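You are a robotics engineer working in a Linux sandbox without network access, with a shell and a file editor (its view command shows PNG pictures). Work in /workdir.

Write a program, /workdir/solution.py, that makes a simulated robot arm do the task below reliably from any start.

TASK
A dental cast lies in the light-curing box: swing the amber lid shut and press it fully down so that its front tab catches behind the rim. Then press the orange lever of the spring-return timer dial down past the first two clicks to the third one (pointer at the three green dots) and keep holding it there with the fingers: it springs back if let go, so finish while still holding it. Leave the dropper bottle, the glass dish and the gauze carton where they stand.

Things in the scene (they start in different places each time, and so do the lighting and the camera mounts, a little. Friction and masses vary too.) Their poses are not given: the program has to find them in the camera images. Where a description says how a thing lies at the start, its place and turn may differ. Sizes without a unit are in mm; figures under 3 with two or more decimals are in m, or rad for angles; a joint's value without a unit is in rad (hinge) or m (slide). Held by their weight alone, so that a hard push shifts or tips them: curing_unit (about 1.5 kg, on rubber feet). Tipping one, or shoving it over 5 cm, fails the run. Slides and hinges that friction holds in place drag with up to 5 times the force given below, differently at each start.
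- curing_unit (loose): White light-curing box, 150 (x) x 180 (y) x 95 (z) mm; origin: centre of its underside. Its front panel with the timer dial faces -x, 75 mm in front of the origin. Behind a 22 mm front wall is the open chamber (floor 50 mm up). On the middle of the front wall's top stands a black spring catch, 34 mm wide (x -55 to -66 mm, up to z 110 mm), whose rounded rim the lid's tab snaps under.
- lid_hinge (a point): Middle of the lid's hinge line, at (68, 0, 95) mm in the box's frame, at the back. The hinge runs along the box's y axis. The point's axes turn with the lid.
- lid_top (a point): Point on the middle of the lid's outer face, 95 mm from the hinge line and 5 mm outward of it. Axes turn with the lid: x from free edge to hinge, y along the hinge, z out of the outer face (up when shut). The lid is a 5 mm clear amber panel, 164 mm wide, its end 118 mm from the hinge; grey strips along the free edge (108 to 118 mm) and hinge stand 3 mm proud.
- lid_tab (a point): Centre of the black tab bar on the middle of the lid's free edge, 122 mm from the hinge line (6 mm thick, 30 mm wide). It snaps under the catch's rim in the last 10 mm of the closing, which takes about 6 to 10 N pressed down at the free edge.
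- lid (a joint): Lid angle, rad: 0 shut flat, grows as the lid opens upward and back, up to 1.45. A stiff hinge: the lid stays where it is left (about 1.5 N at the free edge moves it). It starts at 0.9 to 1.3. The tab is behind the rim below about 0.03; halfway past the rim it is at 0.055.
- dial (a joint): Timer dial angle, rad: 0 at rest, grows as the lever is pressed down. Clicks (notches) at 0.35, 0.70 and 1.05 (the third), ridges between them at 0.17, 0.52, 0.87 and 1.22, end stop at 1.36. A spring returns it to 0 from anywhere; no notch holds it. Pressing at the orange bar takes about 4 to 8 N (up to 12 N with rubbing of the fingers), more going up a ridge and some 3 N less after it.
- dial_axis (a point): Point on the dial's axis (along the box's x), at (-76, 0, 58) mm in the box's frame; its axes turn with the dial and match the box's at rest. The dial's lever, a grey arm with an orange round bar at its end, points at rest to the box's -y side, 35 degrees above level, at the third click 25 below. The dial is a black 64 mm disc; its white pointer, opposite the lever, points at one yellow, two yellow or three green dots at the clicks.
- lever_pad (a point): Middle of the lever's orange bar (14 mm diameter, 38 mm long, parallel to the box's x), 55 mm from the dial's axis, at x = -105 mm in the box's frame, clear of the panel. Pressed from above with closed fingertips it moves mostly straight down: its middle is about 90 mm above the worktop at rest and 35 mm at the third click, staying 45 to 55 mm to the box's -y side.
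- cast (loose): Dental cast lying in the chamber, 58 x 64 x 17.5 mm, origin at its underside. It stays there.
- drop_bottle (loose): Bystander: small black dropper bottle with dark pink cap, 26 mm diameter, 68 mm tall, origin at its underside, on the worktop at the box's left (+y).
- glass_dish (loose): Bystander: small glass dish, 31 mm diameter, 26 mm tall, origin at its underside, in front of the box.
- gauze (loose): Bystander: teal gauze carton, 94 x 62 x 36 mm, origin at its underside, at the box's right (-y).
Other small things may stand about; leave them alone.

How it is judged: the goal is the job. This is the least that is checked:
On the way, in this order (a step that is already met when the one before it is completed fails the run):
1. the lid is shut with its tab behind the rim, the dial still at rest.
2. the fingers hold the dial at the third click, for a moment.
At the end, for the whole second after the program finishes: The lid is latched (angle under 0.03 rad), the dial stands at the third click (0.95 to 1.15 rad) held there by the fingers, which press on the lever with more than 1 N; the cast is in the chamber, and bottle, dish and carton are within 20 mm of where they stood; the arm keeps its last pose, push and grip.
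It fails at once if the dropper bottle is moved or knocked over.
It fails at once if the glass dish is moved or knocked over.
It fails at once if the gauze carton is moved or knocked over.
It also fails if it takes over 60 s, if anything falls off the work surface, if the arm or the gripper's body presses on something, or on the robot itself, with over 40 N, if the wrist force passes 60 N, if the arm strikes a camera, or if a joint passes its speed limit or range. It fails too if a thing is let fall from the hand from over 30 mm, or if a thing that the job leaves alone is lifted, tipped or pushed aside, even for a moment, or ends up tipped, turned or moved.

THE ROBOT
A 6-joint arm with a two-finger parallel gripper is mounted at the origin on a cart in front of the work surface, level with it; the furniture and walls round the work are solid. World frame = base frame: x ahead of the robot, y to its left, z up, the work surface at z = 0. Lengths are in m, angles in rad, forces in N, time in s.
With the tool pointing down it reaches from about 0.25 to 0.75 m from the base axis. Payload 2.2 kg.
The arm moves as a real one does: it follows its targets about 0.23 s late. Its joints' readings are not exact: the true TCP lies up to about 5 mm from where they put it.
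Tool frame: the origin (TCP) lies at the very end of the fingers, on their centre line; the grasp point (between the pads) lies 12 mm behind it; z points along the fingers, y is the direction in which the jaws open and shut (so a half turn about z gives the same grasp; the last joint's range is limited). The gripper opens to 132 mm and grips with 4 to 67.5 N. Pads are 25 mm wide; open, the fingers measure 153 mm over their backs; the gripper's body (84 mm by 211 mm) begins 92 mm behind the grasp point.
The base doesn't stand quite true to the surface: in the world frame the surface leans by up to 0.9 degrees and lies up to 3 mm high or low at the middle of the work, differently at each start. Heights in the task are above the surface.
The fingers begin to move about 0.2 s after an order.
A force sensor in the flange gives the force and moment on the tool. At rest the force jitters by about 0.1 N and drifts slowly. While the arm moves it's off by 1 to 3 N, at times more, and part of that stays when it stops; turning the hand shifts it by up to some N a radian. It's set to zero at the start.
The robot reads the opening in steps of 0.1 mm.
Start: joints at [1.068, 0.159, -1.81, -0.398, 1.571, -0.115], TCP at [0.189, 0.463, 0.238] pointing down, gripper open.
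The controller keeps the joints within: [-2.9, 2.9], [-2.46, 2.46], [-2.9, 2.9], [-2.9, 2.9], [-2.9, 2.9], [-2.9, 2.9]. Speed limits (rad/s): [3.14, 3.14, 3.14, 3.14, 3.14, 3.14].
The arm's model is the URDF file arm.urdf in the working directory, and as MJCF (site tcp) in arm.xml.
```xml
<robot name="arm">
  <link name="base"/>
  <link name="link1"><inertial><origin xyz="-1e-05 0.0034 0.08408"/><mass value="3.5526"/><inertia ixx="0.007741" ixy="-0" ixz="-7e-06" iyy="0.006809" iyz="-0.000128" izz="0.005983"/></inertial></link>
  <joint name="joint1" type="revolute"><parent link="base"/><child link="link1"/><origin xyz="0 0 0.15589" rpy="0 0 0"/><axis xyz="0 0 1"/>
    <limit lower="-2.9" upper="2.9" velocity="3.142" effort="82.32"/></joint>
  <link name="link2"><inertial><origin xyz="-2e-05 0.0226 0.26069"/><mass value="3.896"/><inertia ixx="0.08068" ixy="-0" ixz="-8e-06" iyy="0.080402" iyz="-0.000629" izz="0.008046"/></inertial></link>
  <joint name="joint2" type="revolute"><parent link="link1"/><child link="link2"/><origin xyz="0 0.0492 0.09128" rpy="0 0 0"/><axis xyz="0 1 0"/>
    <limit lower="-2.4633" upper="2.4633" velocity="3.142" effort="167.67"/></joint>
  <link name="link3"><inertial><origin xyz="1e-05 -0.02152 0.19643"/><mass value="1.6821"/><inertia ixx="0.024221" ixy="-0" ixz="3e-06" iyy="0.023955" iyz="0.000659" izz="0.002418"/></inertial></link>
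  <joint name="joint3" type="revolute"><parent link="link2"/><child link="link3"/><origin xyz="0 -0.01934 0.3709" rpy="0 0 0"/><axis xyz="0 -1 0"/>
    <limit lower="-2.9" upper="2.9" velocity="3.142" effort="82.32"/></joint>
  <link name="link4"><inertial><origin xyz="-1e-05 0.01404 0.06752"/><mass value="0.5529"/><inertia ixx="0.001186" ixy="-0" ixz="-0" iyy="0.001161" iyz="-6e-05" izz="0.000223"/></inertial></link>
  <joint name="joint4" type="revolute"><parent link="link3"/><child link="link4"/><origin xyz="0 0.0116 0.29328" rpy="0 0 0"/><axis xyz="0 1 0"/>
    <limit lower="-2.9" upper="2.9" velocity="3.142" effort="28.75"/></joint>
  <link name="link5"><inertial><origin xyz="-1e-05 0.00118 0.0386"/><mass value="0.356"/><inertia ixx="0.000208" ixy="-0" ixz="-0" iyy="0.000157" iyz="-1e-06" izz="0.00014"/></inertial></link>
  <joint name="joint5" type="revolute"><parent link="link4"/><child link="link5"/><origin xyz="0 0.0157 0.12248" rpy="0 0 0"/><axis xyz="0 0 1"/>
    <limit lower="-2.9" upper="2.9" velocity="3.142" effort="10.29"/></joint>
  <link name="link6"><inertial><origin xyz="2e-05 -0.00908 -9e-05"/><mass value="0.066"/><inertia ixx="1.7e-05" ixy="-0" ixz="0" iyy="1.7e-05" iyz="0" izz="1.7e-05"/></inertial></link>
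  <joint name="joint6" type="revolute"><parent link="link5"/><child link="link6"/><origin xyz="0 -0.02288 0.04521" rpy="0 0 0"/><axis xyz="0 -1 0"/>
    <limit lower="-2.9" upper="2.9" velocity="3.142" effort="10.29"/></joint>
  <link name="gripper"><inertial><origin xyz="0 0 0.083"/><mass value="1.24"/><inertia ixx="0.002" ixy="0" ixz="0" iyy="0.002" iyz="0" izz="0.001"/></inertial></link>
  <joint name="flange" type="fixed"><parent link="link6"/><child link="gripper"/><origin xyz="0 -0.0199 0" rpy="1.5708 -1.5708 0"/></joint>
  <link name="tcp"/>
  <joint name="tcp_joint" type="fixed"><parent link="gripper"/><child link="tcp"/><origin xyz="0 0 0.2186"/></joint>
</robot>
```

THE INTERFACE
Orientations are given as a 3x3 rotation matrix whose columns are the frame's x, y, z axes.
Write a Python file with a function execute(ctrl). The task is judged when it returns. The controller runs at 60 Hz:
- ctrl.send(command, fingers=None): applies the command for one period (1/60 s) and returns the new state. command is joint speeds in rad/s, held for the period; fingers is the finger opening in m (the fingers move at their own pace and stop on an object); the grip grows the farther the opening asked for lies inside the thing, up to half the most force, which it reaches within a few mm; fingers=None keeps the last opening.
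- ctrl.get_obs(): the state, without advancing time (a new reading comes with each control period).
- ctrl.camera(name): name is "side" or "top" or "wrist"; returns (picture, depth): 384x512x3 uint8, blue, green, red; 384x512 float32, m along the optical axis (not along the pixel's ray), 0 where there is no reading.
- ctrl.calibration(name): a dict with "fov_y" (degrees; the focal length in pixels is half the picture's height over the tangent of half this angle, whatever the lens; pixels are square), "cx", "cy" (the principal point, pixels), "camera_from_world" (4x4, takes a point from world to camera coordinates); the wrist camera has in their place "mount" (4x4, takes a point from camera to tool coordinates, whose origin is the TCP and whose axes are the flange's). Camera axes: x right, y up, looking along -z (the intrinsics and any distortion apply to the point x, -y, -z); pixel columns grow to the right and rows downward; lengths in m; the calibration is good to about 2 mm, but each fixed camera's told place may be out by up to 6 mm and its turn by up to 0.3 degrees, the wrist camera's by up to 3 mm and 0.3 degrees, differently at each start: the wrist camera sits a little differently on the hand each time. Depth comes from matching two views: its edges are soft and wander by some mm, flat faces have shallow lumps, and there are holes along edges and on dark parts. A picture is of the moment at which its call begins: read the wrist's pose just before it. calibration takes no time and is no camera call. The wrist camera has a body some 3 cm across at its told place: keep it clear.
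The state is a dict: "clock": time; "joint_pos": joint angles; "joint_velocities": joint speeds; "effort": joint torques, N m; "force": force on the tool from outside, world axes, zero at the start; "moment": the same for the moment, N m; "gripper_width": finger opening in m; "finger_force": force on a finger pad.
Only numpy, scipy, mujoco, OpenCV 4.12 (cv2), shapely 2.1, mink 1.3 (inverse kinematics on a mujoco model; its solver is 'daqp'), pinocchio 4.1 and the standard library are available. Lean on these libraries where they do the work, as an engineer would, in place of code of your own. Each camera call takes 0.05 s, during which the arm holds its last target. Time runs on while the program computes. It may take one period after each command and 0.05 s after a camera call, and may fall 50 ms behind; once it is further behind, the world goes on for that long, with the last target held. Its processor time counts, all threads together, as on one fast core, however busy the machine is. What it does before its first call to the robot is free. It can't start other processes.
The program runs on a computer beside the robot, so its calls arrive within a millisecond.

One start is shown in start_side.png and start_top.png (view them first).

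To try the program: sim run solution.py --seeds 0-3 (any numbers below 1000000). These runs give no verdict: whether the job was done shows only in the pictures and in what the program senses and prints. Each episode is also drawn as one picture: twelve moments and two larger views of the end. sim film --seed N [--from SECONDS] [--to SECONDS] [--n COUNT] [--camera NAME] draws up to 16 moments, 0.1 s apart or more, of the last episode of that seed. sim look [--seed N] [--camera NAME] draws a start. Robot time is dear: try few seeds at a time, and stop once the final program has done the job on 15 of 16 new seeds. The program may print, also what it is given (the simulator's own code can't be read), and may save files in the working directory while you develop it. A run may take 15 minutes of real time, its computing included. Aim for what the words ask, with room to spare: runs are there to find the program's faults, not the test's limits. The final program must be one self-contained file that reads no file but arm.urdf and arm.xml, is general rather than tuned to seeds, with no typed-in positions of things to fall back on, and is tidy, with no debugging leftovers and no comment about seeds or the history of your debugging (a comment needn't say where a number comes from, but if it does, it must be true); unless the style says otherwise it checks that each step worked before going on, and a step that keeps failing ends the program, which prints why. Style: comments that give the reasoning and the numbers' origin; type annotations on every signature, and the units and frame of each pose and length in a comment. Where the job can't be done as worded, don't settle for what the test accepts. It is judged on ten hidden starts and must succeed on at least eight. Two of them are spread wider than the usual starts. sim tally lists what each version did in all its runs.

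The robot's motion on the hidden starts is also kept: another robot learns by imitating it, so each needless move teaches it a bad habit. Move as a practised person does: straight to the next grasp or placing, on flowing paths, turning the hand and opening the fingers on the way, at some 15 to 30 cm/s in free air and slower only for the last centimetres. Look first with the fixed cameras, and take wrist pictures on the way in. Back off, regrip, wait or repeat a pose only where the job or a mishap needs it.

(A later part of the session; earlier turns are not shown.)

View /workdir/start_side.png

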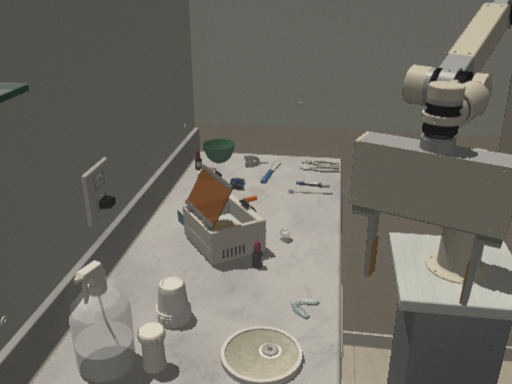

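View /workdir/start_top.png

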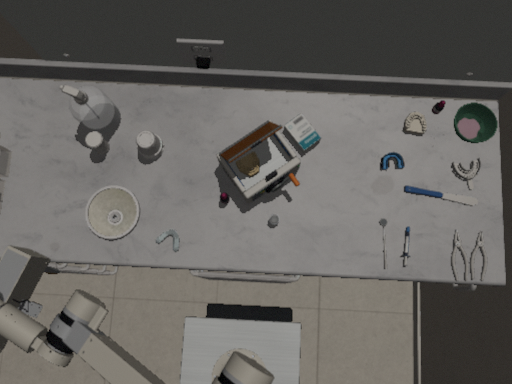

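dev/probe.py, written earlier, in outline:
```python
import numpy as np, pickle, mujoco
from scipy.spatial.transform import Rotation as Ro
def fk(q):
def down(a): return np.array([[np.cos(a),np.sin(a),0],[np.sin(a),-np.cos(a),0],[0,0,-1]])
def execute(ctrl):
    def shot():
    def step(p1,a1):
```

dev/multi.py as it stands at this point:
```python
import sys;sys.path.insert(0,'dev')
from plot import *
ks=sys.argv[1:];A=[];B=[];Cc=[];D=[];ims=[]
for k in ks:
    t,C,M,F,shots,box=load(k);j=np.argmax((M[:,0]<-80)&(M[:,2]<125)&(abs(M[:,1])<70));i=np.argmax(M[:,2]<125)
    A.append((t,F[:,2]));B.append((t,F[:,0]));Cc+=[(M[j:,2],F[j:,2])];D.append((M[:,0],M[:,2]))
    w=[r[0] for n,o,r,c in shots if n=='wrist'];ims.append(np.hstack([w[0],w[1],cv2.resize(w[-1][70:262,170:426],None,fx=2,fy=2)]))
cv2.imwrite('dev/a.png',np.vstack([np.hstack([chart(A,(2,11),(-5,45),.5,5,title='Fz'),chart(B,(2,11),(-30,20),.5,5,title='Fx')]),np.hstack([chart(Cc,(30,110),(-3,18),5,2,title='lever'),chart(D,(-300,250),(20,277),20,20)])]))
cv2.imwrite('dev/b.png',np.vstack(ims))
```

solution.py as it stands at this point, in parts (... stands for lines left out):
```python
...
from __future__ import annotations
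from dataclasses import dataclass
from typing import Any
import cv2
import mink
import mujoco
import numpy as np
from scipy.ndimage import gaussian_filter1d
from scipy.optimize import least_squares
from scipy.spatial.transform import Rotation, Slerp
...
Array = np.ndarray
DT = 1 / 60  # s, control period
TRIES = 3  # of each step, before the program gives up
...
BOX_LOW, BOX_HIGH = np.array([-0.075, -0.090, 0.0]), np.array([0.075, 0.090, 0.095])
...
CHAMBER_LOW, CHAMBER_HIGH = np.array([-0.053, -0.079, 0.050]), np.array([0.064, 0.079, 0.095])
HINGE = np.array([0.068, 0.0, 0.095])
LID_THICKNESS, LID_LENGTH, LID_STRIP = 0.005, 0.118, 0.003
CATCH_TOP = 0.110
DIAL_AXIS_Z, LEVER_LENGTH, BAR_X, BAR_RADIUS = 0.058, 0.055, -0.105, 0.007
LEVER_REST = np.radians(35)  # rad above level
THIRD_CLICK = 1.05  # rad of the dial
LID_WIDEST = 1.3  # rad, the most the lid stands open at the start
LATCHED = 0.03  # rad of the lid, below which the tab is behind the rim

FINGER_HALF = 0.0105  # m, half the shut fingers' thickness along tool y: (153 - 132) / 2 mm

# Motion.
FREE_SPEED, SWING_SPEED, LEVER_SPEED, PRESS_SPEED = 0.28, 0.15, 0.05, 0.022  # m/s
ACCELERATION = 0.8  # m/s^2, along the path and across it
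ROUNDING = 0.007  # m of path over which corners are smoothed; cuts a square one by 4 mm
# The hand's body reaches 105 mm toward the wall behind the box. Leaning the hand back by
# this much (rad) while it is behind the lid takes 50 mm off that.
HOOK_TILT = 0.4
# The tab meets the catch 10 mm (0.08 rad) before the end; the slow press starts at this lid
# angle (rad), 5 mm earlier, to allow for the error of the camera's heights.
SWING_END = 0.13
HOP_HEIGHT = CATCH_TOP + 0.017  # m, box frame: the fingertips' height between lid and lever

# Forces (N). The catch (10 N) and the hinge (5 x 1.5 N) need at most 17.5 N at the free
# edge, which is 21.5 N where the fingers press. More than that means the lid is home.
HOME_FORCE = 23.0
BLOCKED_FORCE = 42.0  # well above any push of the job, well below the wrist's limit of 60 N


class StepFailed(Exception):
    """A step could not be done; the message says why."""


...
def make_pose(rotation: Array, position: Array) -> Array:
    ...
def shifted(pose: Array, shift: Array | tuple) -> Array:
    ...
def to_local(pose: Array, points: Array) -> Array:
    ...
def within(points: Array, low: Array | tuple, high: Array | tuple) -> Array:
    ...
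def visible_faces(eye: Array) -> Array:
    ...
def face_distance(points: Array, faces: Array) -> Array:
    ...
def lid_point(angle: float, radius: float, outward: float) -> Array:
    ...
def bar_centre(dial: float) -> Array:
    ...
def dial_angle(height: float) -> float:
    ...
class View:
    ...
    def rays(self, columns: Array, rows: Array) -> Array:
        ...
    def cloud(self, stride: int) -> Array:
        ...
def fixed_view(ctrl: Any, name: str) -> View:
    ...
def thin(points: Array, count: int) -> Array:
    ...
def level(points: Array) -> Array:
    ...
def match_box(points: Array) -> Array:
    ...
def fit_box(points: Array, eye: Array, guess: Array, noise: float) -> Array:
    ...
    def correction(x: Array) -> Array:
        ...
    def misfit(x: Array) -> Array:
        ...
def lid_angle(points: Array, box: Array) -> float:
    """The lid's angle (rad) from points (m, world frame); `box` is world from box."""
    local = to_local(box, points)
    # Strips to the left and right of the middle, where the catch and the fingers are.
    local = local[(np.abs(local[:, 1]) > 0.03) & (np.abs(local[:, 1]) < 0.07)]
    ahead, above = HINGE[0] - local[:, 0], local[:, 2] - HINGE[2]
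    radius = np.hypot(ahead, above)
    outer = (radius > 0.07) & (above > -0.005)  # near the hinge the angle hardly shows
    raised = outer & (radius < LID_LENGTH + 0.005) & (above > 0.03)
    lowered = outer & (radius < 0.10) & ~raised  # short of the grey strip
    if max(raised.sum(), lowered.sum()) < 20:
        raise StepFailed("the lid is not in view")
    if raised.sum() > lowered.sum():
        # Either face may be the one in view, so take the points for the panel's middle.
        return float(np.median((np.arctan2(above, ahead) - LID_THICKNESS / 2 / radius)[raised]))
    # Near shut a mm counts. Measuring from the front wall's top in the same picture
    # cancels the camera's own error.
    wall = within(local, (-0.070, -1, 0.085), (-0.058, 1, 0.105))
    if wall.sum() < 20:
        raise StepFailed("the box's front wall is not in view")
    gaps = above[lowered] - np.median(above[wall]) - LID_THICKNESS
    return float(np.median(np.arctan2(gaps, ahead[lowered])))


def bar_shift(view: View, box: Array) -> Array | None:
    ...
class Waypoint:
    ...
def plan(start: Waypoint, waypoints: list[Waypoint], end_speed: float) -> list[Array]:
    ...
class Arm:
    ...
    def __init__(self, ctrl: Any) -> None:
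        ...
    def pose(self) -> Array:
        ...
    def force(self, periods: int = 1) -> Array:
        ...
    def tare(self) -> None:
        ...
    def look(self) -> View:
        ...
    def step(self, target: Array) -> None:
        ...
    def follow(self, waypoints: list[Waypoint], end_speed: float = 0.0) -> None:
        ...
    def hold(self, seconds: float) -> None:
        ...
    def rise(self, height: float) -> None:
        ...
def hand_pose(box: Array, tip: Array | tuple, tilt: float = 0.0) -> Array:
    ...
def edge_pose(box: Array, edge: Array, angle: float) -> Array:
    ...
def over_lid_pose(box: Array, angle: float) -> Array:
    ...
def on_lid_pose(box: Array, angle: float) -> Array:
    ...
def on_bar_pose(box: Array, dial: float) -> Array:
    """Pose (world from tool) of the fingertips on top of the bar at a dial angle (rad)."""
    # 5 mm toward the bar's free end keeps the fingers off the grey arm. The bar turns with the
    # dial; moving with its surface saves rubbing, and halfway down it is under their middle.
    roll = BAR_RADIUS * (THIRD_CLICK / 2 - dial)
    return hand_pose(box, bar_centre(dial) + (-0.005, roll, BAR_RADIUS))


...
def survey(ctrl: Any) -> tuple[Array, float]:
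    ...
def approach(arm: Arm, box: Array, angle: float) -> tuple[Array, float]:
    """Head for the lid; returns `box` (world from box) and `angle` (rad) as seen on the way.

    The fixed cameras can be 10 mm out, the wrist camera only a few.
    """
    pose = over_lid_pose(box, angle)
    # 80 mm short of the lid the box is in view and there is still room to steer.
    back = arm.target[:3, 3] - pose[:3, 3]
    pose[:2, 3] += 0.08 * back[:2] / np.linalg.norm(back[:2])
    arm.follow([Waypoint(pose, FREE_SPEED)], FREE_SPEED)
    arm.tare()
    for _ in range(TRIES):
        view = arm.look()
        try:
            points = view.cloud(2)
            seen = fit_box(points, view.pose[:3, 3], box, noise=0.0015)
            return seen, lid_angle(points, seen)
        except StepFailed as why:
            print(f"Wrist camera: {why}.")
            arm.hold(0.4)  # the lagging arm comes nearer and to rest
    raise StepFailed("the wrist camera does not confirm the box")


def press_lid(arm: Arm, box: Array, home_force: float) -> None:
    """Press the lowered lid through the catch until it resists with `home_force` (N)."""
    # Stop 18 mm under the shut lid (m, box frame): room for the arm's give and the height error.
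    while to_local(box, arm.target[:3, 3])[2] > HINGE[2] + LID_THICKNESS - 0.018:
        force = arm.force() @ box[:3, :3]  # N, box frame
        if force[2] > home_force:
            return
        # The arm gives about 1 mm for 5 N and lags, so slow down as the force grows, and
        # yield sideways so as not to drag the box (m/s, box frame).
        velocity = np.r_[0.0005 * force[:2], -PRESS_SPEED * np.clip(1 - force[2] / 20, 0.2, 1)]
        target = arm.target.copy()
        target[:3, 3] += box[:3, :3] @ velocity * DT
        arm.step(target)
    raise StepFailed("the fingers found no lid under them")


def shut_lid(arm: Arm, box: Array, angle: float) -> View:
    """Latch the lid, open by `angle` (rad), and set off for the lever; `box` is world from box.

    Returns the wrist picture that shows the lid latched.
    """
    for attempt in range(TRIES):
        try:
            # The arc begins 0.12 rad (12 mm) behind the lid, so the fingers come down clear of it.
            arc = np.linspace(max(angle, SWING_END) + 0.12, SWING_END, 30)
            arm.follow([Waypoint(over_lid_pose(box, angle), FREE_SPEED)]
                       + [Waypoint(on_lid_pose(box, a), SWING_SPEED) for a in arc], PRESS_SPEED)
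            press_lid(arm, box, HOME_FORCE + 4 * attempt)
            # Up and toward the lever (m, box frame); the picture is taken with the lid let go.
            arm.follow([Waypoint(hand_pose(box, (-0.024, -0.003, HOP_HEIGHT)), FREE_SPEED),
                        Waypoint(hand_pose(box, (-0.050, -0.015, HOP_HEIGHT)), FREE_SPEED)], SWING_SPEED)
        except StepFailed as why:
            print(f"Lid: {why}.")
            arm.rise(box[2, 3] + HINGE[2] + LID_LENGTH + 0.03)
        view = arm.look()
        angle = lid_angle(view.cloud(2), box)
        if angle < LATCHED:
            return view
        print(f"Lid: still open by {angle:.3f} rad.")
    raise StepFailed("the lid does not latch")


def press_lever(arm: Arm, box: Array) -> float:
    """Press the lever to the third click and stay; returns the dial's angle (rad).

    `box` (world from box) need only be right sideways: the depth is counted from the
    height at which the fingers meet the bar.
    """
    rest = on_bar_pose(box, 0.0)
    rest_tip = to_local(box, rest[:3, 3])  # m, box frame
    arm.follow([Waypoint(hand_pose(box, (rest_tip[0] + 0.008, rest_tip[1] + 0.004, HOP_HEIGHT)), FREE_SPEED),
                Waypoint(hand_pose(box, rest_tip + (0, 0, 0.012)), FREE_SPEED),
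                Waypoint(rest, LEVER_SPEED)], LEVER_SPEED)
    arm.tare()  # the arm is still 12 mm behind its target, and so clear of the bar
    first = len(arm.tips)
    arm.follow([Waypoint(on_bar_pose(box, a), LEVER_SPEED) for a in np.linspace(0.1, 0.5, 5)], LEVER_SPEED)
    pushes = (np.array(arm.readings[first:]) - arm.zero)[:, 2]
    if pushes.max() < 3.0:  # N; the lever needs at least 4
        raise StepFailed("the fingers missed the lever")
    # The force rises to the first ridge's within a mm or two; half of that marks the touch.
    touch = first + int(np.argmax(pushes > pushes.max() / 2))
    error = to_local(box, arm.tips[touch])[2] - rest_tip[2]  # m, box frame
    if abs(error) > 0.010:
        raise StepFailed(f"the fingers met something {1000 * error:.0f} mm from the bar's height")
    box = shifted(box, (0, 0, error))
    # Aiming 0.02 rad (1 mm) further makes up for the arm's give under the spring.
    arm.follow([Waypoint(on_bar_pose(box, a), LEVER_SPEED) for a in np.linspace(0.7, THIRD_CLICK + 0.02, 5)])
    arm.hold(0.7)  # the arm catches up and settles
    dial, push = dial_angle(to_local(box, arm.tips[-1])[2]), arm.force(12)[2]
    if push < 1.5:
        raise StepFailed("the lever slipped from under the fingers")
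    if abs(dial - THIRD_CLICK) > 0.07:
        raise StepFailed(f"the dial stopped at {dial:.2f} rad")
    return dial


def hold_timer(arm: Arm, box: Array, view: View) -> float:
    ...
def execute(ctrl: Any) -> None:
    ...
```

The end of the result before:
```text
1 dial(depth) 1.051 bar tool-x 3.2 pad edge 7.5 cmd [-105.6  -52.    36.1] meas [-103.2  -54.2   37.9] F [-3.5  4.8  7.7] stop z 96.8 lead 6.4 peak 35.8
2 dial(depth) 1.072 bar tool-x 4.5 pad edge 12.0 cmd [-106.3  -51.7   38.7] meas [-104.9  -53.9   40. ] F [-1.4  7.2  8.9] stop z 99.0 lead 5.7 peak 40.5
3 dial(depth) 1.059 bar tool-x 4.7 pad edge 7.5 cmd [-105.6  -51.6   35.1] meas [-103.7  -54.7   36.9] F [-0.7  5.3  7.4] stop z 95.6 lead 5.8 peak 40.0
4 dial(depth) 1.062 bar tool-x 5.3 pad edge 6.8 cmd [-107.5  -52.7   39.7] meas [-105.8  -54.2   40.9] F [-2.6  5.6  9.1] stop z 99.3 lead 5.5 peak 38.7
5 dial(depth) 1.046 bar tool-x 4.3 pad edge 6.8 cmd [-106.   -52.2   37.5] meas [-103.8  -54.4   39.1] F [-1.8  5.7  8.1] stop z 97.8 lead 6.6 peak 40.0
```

```bash
cd /workdir; cat > dev/t2.py <<'E'
import sys,pickle,cv2,numpy as np
sys.path[:0]=['.','dev']
import solution as S
ims=[]
for k in range(12):
    d=pickle.load(open(f'data/cap{k}.pkl','rb'));c=d['wrist_cal'];v=S.View(*d['wrist'],c,c['mount']);e=c['mount'][:3,3]
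    m=cv2.inRange(cv2.cvtColor(v.picture,cv2.COLOR_BGR2HSV),(5,150,30),(25,255,255));rr,cc=np.nonzero(m);ry=v.rays(cc,rr)
    s0=e+ry*((0-e[2])/ry[:,2:]);o=[]
    for sg in(-1,1):
        k3=(abs(s0[:,1]-sg*.066)<.04)&(abs(s0[:,0])<.04);P=s0[k3];i=P[:,0]>P[:,0].max()-.001
        sy=e+ry[k3]*((sg*.066-e[1])/ry[k3][:,1:2])
        o+=[P[:,0].max(),np.median(P[i,1]),(sg*P[:,1]).min()*sg]
    print(k,(np.array(o)*1e3).round(1),(e*1e3).round(1))
    if k<4:ims.append(cv2.resize(np.hstack([v.picture[200:310,85:165],v.picture[200:310,315:395]]),None,fx=6,fy=6,interpolation=cv2.INTER_NEAREST))
cv2.imwrite('dev/a.png',np.vstack([np.hstack(ims[:2]),np.hstack(ims[2:])]))
E
python dev/t2.py
```

View /workdir/dev/a.png

```text
0 [  6.8 -68.5 -66.7   7.5  69.5  68.1] [  81.3   13.7 -198.9]
1 [  8.3 -69.4 -67.5   8.3  69.4  67.7] [  81.3   13.7 -198.9]
2 [  7.5 -71.6 -69.2 -14.1  66.5  66.5] [  81.3   13.7 -198.9]
3 [  7.5 -68.1 -66.6   6.8  69.5  67.7] [  81.3   13.7 -198.9]
4 [  9.8 -67.9 -66.6  -3.9  78.1  67.5] [  81.3   13.7 -198.9]
5 [ 12.  -68.  -66.1  11.3  69.9  67.6] [  81.3   13.7 -198.9]
6 [  7.5 -69.2 -67.2   8.3  70.8  68.7] [  81.3   13.7 -198.9]
7 [  8.3 -70.2 -68.4   8.3  68.7  66.8] [  81.3   13.7 -198.9]
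8 [  8.3 -70.2 -68.5   7.5  68.4  66.5] [  81.3   13.7 -198.9]
9 [  7.5 -66.7 -65.2   6.8  70.2  68.2] [  81.3   13.7 -198.9]
10 [  7.5 -70.6 -68.4   7.5  66.6  64.7] [  81.3   13.7 -198.9]
11 [ -21.3 -101.8  -97.4    1.4   74.8   74.8] [  81.3   13.7 -198.9]
```

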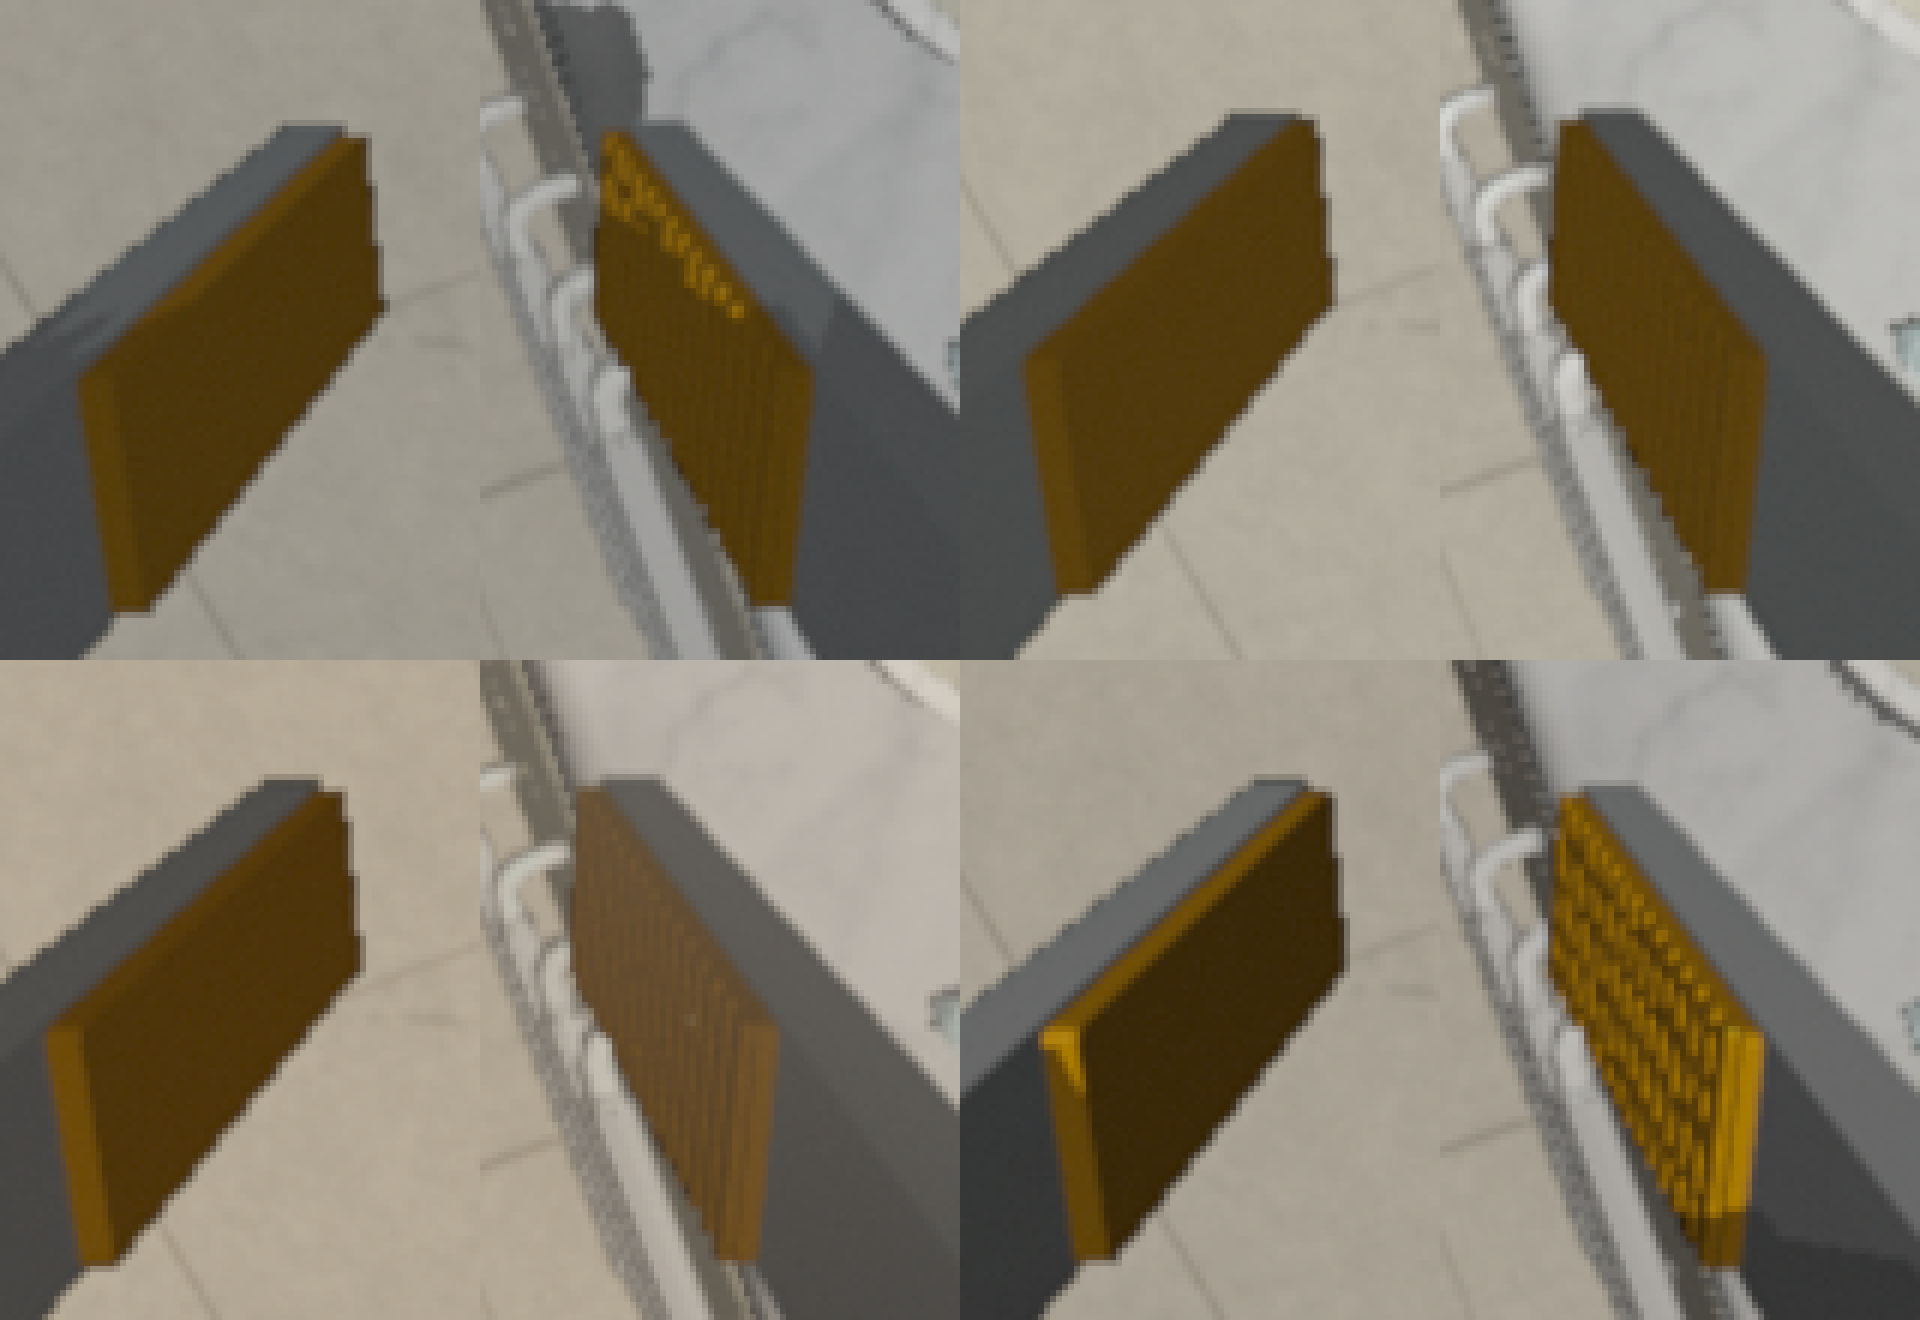

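```bash
cd /workdir; python - <<'E'
s=open('solution.py').read()
def rep(a,b):
    global s
    assert s.count(a)==1,a
    s=s.replace(a,b)
rep("0.28, 0.15, 0.05, 0.022","0.28, 0.15, 0.05, 0.016")
rep('''# The tab meets the catch 10 mm (0.08 rad) before the end; the slow press starts at this lid
# angle (rad), 5 mm earlier, to allow for the error of the camera's heights.
SWING_END = 0.13
''','''# The slow press starts at this lid angle (rad), where the tab meets the catch, 10 mm from shut.
SWING_END = 0.09
''')
rep('''# Forces (N). The catch (10 N) and the hinge (5 x 1.5 N) need at most 17.5 N at the free
# edge, which is 21.5 N where the fingers press. More than that means the lid is home.
HOME_FORCE = 23.0
BLOCKED_FORCE = 42.0''','''# Forces (N). The catch takes up to 10 N at the free edge, which is 12.3 N where the fingers
# press. This much more than the hinge's own drag therefore means that the lid is home.
HOME_FORCE = 14.0
BLOCKED_FORCE = 42.0''')
rep('''    """Press the lowered lid through the catch until it resists with `home_force` (N)."""
''','''    """Press the lid through the catch until it resists `home_force` (N) more than it swung with.

    `box` is world from box.
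    """
    limit = max(arm.force(6)[2], 0.0) + home_force  # N
''')
rep("if force[2] > home_force:","if force[2] > limit:")
rep("np.clip(1 - force[2] / 20, 0.2, 1)","np.clip(1.2 - force[2] / limit, 0.2, 1)")
rep("HOME_FORCE + 4 * attempt)","HOME_FORCE + 5 * attempt)  # firmer if it did not latch")
rep('''    # dial; moving with its surface saves rubbing, and halfway down it is under their middle.
    roll = BAR_RADIUS * (THIRD_CLICK / 2 - dial)''','''    # dial; moving with its surface saves rubbing, and it ends up under their middle.
    roll = BAR_RADIUS * (THIRD_CLICK - dial)''')
rep("(np.abs(local[:, 1]) < 0.07)]","(np.abs(local[:, 1]) < 0.076)]")
rep("80 mm short","70 mm short");rep("+= 0.08 * back","+= 0.07 * back")
rep("rest_tip[1] + 0.004, HOP","rest_tip[1] + 0.003, HOP")
open('solution.py','w').write(s)
E
cat > dev/t3.py <<'E'
import sys,itertools,pickle,numpy as np,cv2
sys.path[:0]=['.','dev']
import solution as S
from probe import fk
from scipy.spatial.transform import Rotation as Ro
class C:
    def __init__(s):s.q=np.array([1.068,.159,-1.81,-.398,1.571,-.115]);s.Q=[];s.V=[]
    def get_obs(s):return {'joint_pos':s.q,'force':np.zeros(3)}
    def send(s,v,f):s.q=s.q+v/60;s.Q.append(s.q);s.V.append(v);return s.get_obs()
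H=np.array([[x,y,z] for x in(-.042,.042) for y in(-.1055,.1055) for z in(-.104,-.21)]+[[.096,.029,-.2],[-.085,.03,-.12]])
for x,y,yaw,a in itertools.product((.46,.67),(-.2,.22),(-45,45),(1.35,)):
    c=C();arm=S.Arm(c);box=S.make_pose(Ro.from_euler('z',yaw,degrees=True).as_matrix(),[x,y,0])
    W=S.Waypoint
    arm.follow([W(S.over_lid_pose(box,a),.28)]+[W(S.on_lid_pose(box,t),.15) for t in np.linspace(a+.12,0,30)])
    arm.follow([W(S.hand_pose(box,(-.024,0,.127)),.28),W(S.hand_pose(box,(-.1,-.04,.127)),.28)]+[W(S.on_bar_pose(box,t),.05) for t in np.linspace(0,1.05,9)])
    mx=max((H@fk(q)[1].T+fk(q)[0])[:,0].max() for q in c.Q)
    print(x,y,yaw,'maxq',np.abs(c.Q).max(0).round(2),'min|q3|',np.abs(c.Q).min(0)[2].round(2),'maxv',np.abs(c.V).max().round(2),'hand x %.3f'%mx,'err',np.linalg.norm(arm.pose()-arm.target).round(5))
mm=cv2.minMaxLoc;sc=[]
def spy(a):r=mm(a);sc.append(r[1]);return r
cv2.minMaxLoc=spy
for k in range(12):
    d=pickle.load(open(f'data/cap{k}.pkl','rb'));sc.clear();v=S.View(*d['top'],d['top_cal'],np.linalg.inv(d['top_cal']['camera_from_world']));S.match_box(S.level(v.cloud(1)));i=np.argmax(sc);print(round(max(sc),2),round(max(x for j,x in enumerate(sc) if abs(j-i)>4),2),end=' | ')
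E
python dev/t3.py; cat solution.py dev/wrap.txt > dev/try.py; sim run dev/try.py --seeds 7-10 2>&1 | grep -v drawn; python dev/ev.py 6 7 8 9; python dev/multi.py 6 7 8 9
```

View /workdir/dev/a.png

View /workdir/dev/b.png

```text
0.46 -0.2 -45 maxq [1.07 0.4  2.52 1.35 1.57 1.37] min|q3| 1.81 maxv 0.89 hand x 0.581 err 0.0
0.46 -0.2 45 maxq [1.07 0.59 2.35 1.03 2.   2.9 ] min|q3| 1.81 maxv 1.35 hand x 0.583 err 0.21023
0.46 0.22 -45 maxq [1.07 0.46 2.34 1.23 1.57 0.43] min|q3| 1.81 maxv 0.68 hand x 0.581 err 0.0
0.46 0.22 45 maxq [1.07 0.46 2.35 1.25 1.78 2.24] min|q3| 1.81 maxv 1.47 hand x 0.581 err 0.0
0.67 -0.2 -45 maxq [1.07 0.78 2.08 0.92 1.57 1.17] min|q3| 1.25 maxv 1.11 hand x 0.791 err 0.0
0.67 -0.2 45 maxq [1.07 0.91 2.13 0.8  1.99 2.9 ] min|q3| 1.18 maxv 1.07 hand x 0.791 err 0.00061
0.67 0.22 -45 maxq [1.07 0.81 1.82 0.84 1.57 0.55] min|q3| 1.15 maxv 0.92 hand x 0.791 err 0.0
0.67 0.22 45 maxq [1.07 0.8  1.84 0.87 1.81 2.28] min|q3| 1.23 maxv 1.06 hand x 0.791 err 0.0
0.8 0.63 | 0.83 0.69 | 0.83 0.66 | 0.78 0.66 | 0.8 0.63 | 0.8 0.63 | 0.81 0.59 | 0.84 0.67 | 0.77 0.61 | 0.83 0.66 | 0.81 0.65 | 0.77 0.62 | seed 7: ran (10.56 s, 0.09 s of it while the program computed)
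  peaks (forces smoothed over 0.04 s; joint_speed as a share of its limit): {'wrist_N': 30.15, 'joint_speed': 0.19}
  printed:
    lid 1.033 lid 1.044 box [576.8  60.8   3. ] -20.1 corr [-6.8 -8.8  1.4] -1.1
    lid -0.002 bar [1.6 0.6 0. ] touch -2.3
    Lid latched; holding the dial at 1.04 rad with 8.8 N.
    log 7
seed 8: ran (10.95 s, 0.08 s of it while the program computed)
  peaks (forces smoothed over 0.04 s; joint_speed as a share of its limit): {'wrist_N': 36.91, 'joint_speed': 0.3}
  printed:
    lid 1.264 lid 1.252 box [525.2  67.5   1. ] 10.3 corr [-3.9 -3.6  0. ] -0.6
    lid -0.001 bar [3.3 0.6 0. ] touch -4.0
    Lid latched; holding the dial at 1.04 rad with 8.6 N.
    log 8
seed 9: ran (11.97 s, 0.1 s of it while the program computed)
  peaks (forces smoothed over 0.04 s; joint_speed as a share of its limit): {'wrist_N': 32.01, 'joint_speed': 0.32}
  printed:
    lid 1.208 Wrist camera: the lid is not in view.
    lid 1.224 box [ 6.246e+02 -3.040e+01  2.000e-01] 28.7 corr [-13.5   4.3  -1.4] -0.1
    lid -0.002 bar [ 3.  -1.1  0. ] touch -3.8
    Lid latched; holding the dial at 1.02 rad with 5.3 N.
    log 9
seed 10: ran (10.56 s, 0.09 s of it while the program computed)
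  peaks (forces smoothed over 0.04 s; joint_speed as a share of its limit): {'wrist_N': 33.09, 'joint_speed': 0.22}
  printed:
    lid 1.107 lid 1.119 box [537.1 -58.9  -2. ] -16.1 corr [-8.4 -9.4 -4.5] -1.8
    lid -0.002 bar [1.  1.2 0. ] touch 0.8
    Lid latched; holding the dial at 1.04 rad with 8.3 N.
    log 6
4 run
6 dial(depth) 1.062 bar tool-x 1.4 pad edge 8.3 cmd [-109.   -48.3   41.4] meas [-106.9  -49.7   43. ] F [-2.8  6.4  8.5] stop z 101.8 lead 5.3 peak 33.7
7 dial(depth) 1.067 bar tool-x 0.8 pad edge 8.3 cmd [-108.4  -48.8   38.3] meas [-106.2  -49.7   39.7] F [-6.1  4.5  8.9] stop z 98.8 lead 5.5 peak 31.2
8 dial(depth) 1.072 bar tool-x 1.3 pad edge 8.3 cmd [-106.7  -48.8   36.6] meas [-105.   -51.6   38.2] F [2.2 3.9 9.2] stop z 97.2 lead 6.4 peak 36.4
9 dial(depth) 1.040 bar tool-x 1.6 pad edge -21.3 cmd [-107.   -50.6   36.9] meas [-106.9  -54.3   39.2] F [5.5 0.6 5.7] stop z 96.5 lead 6.9 peak 32.3
```

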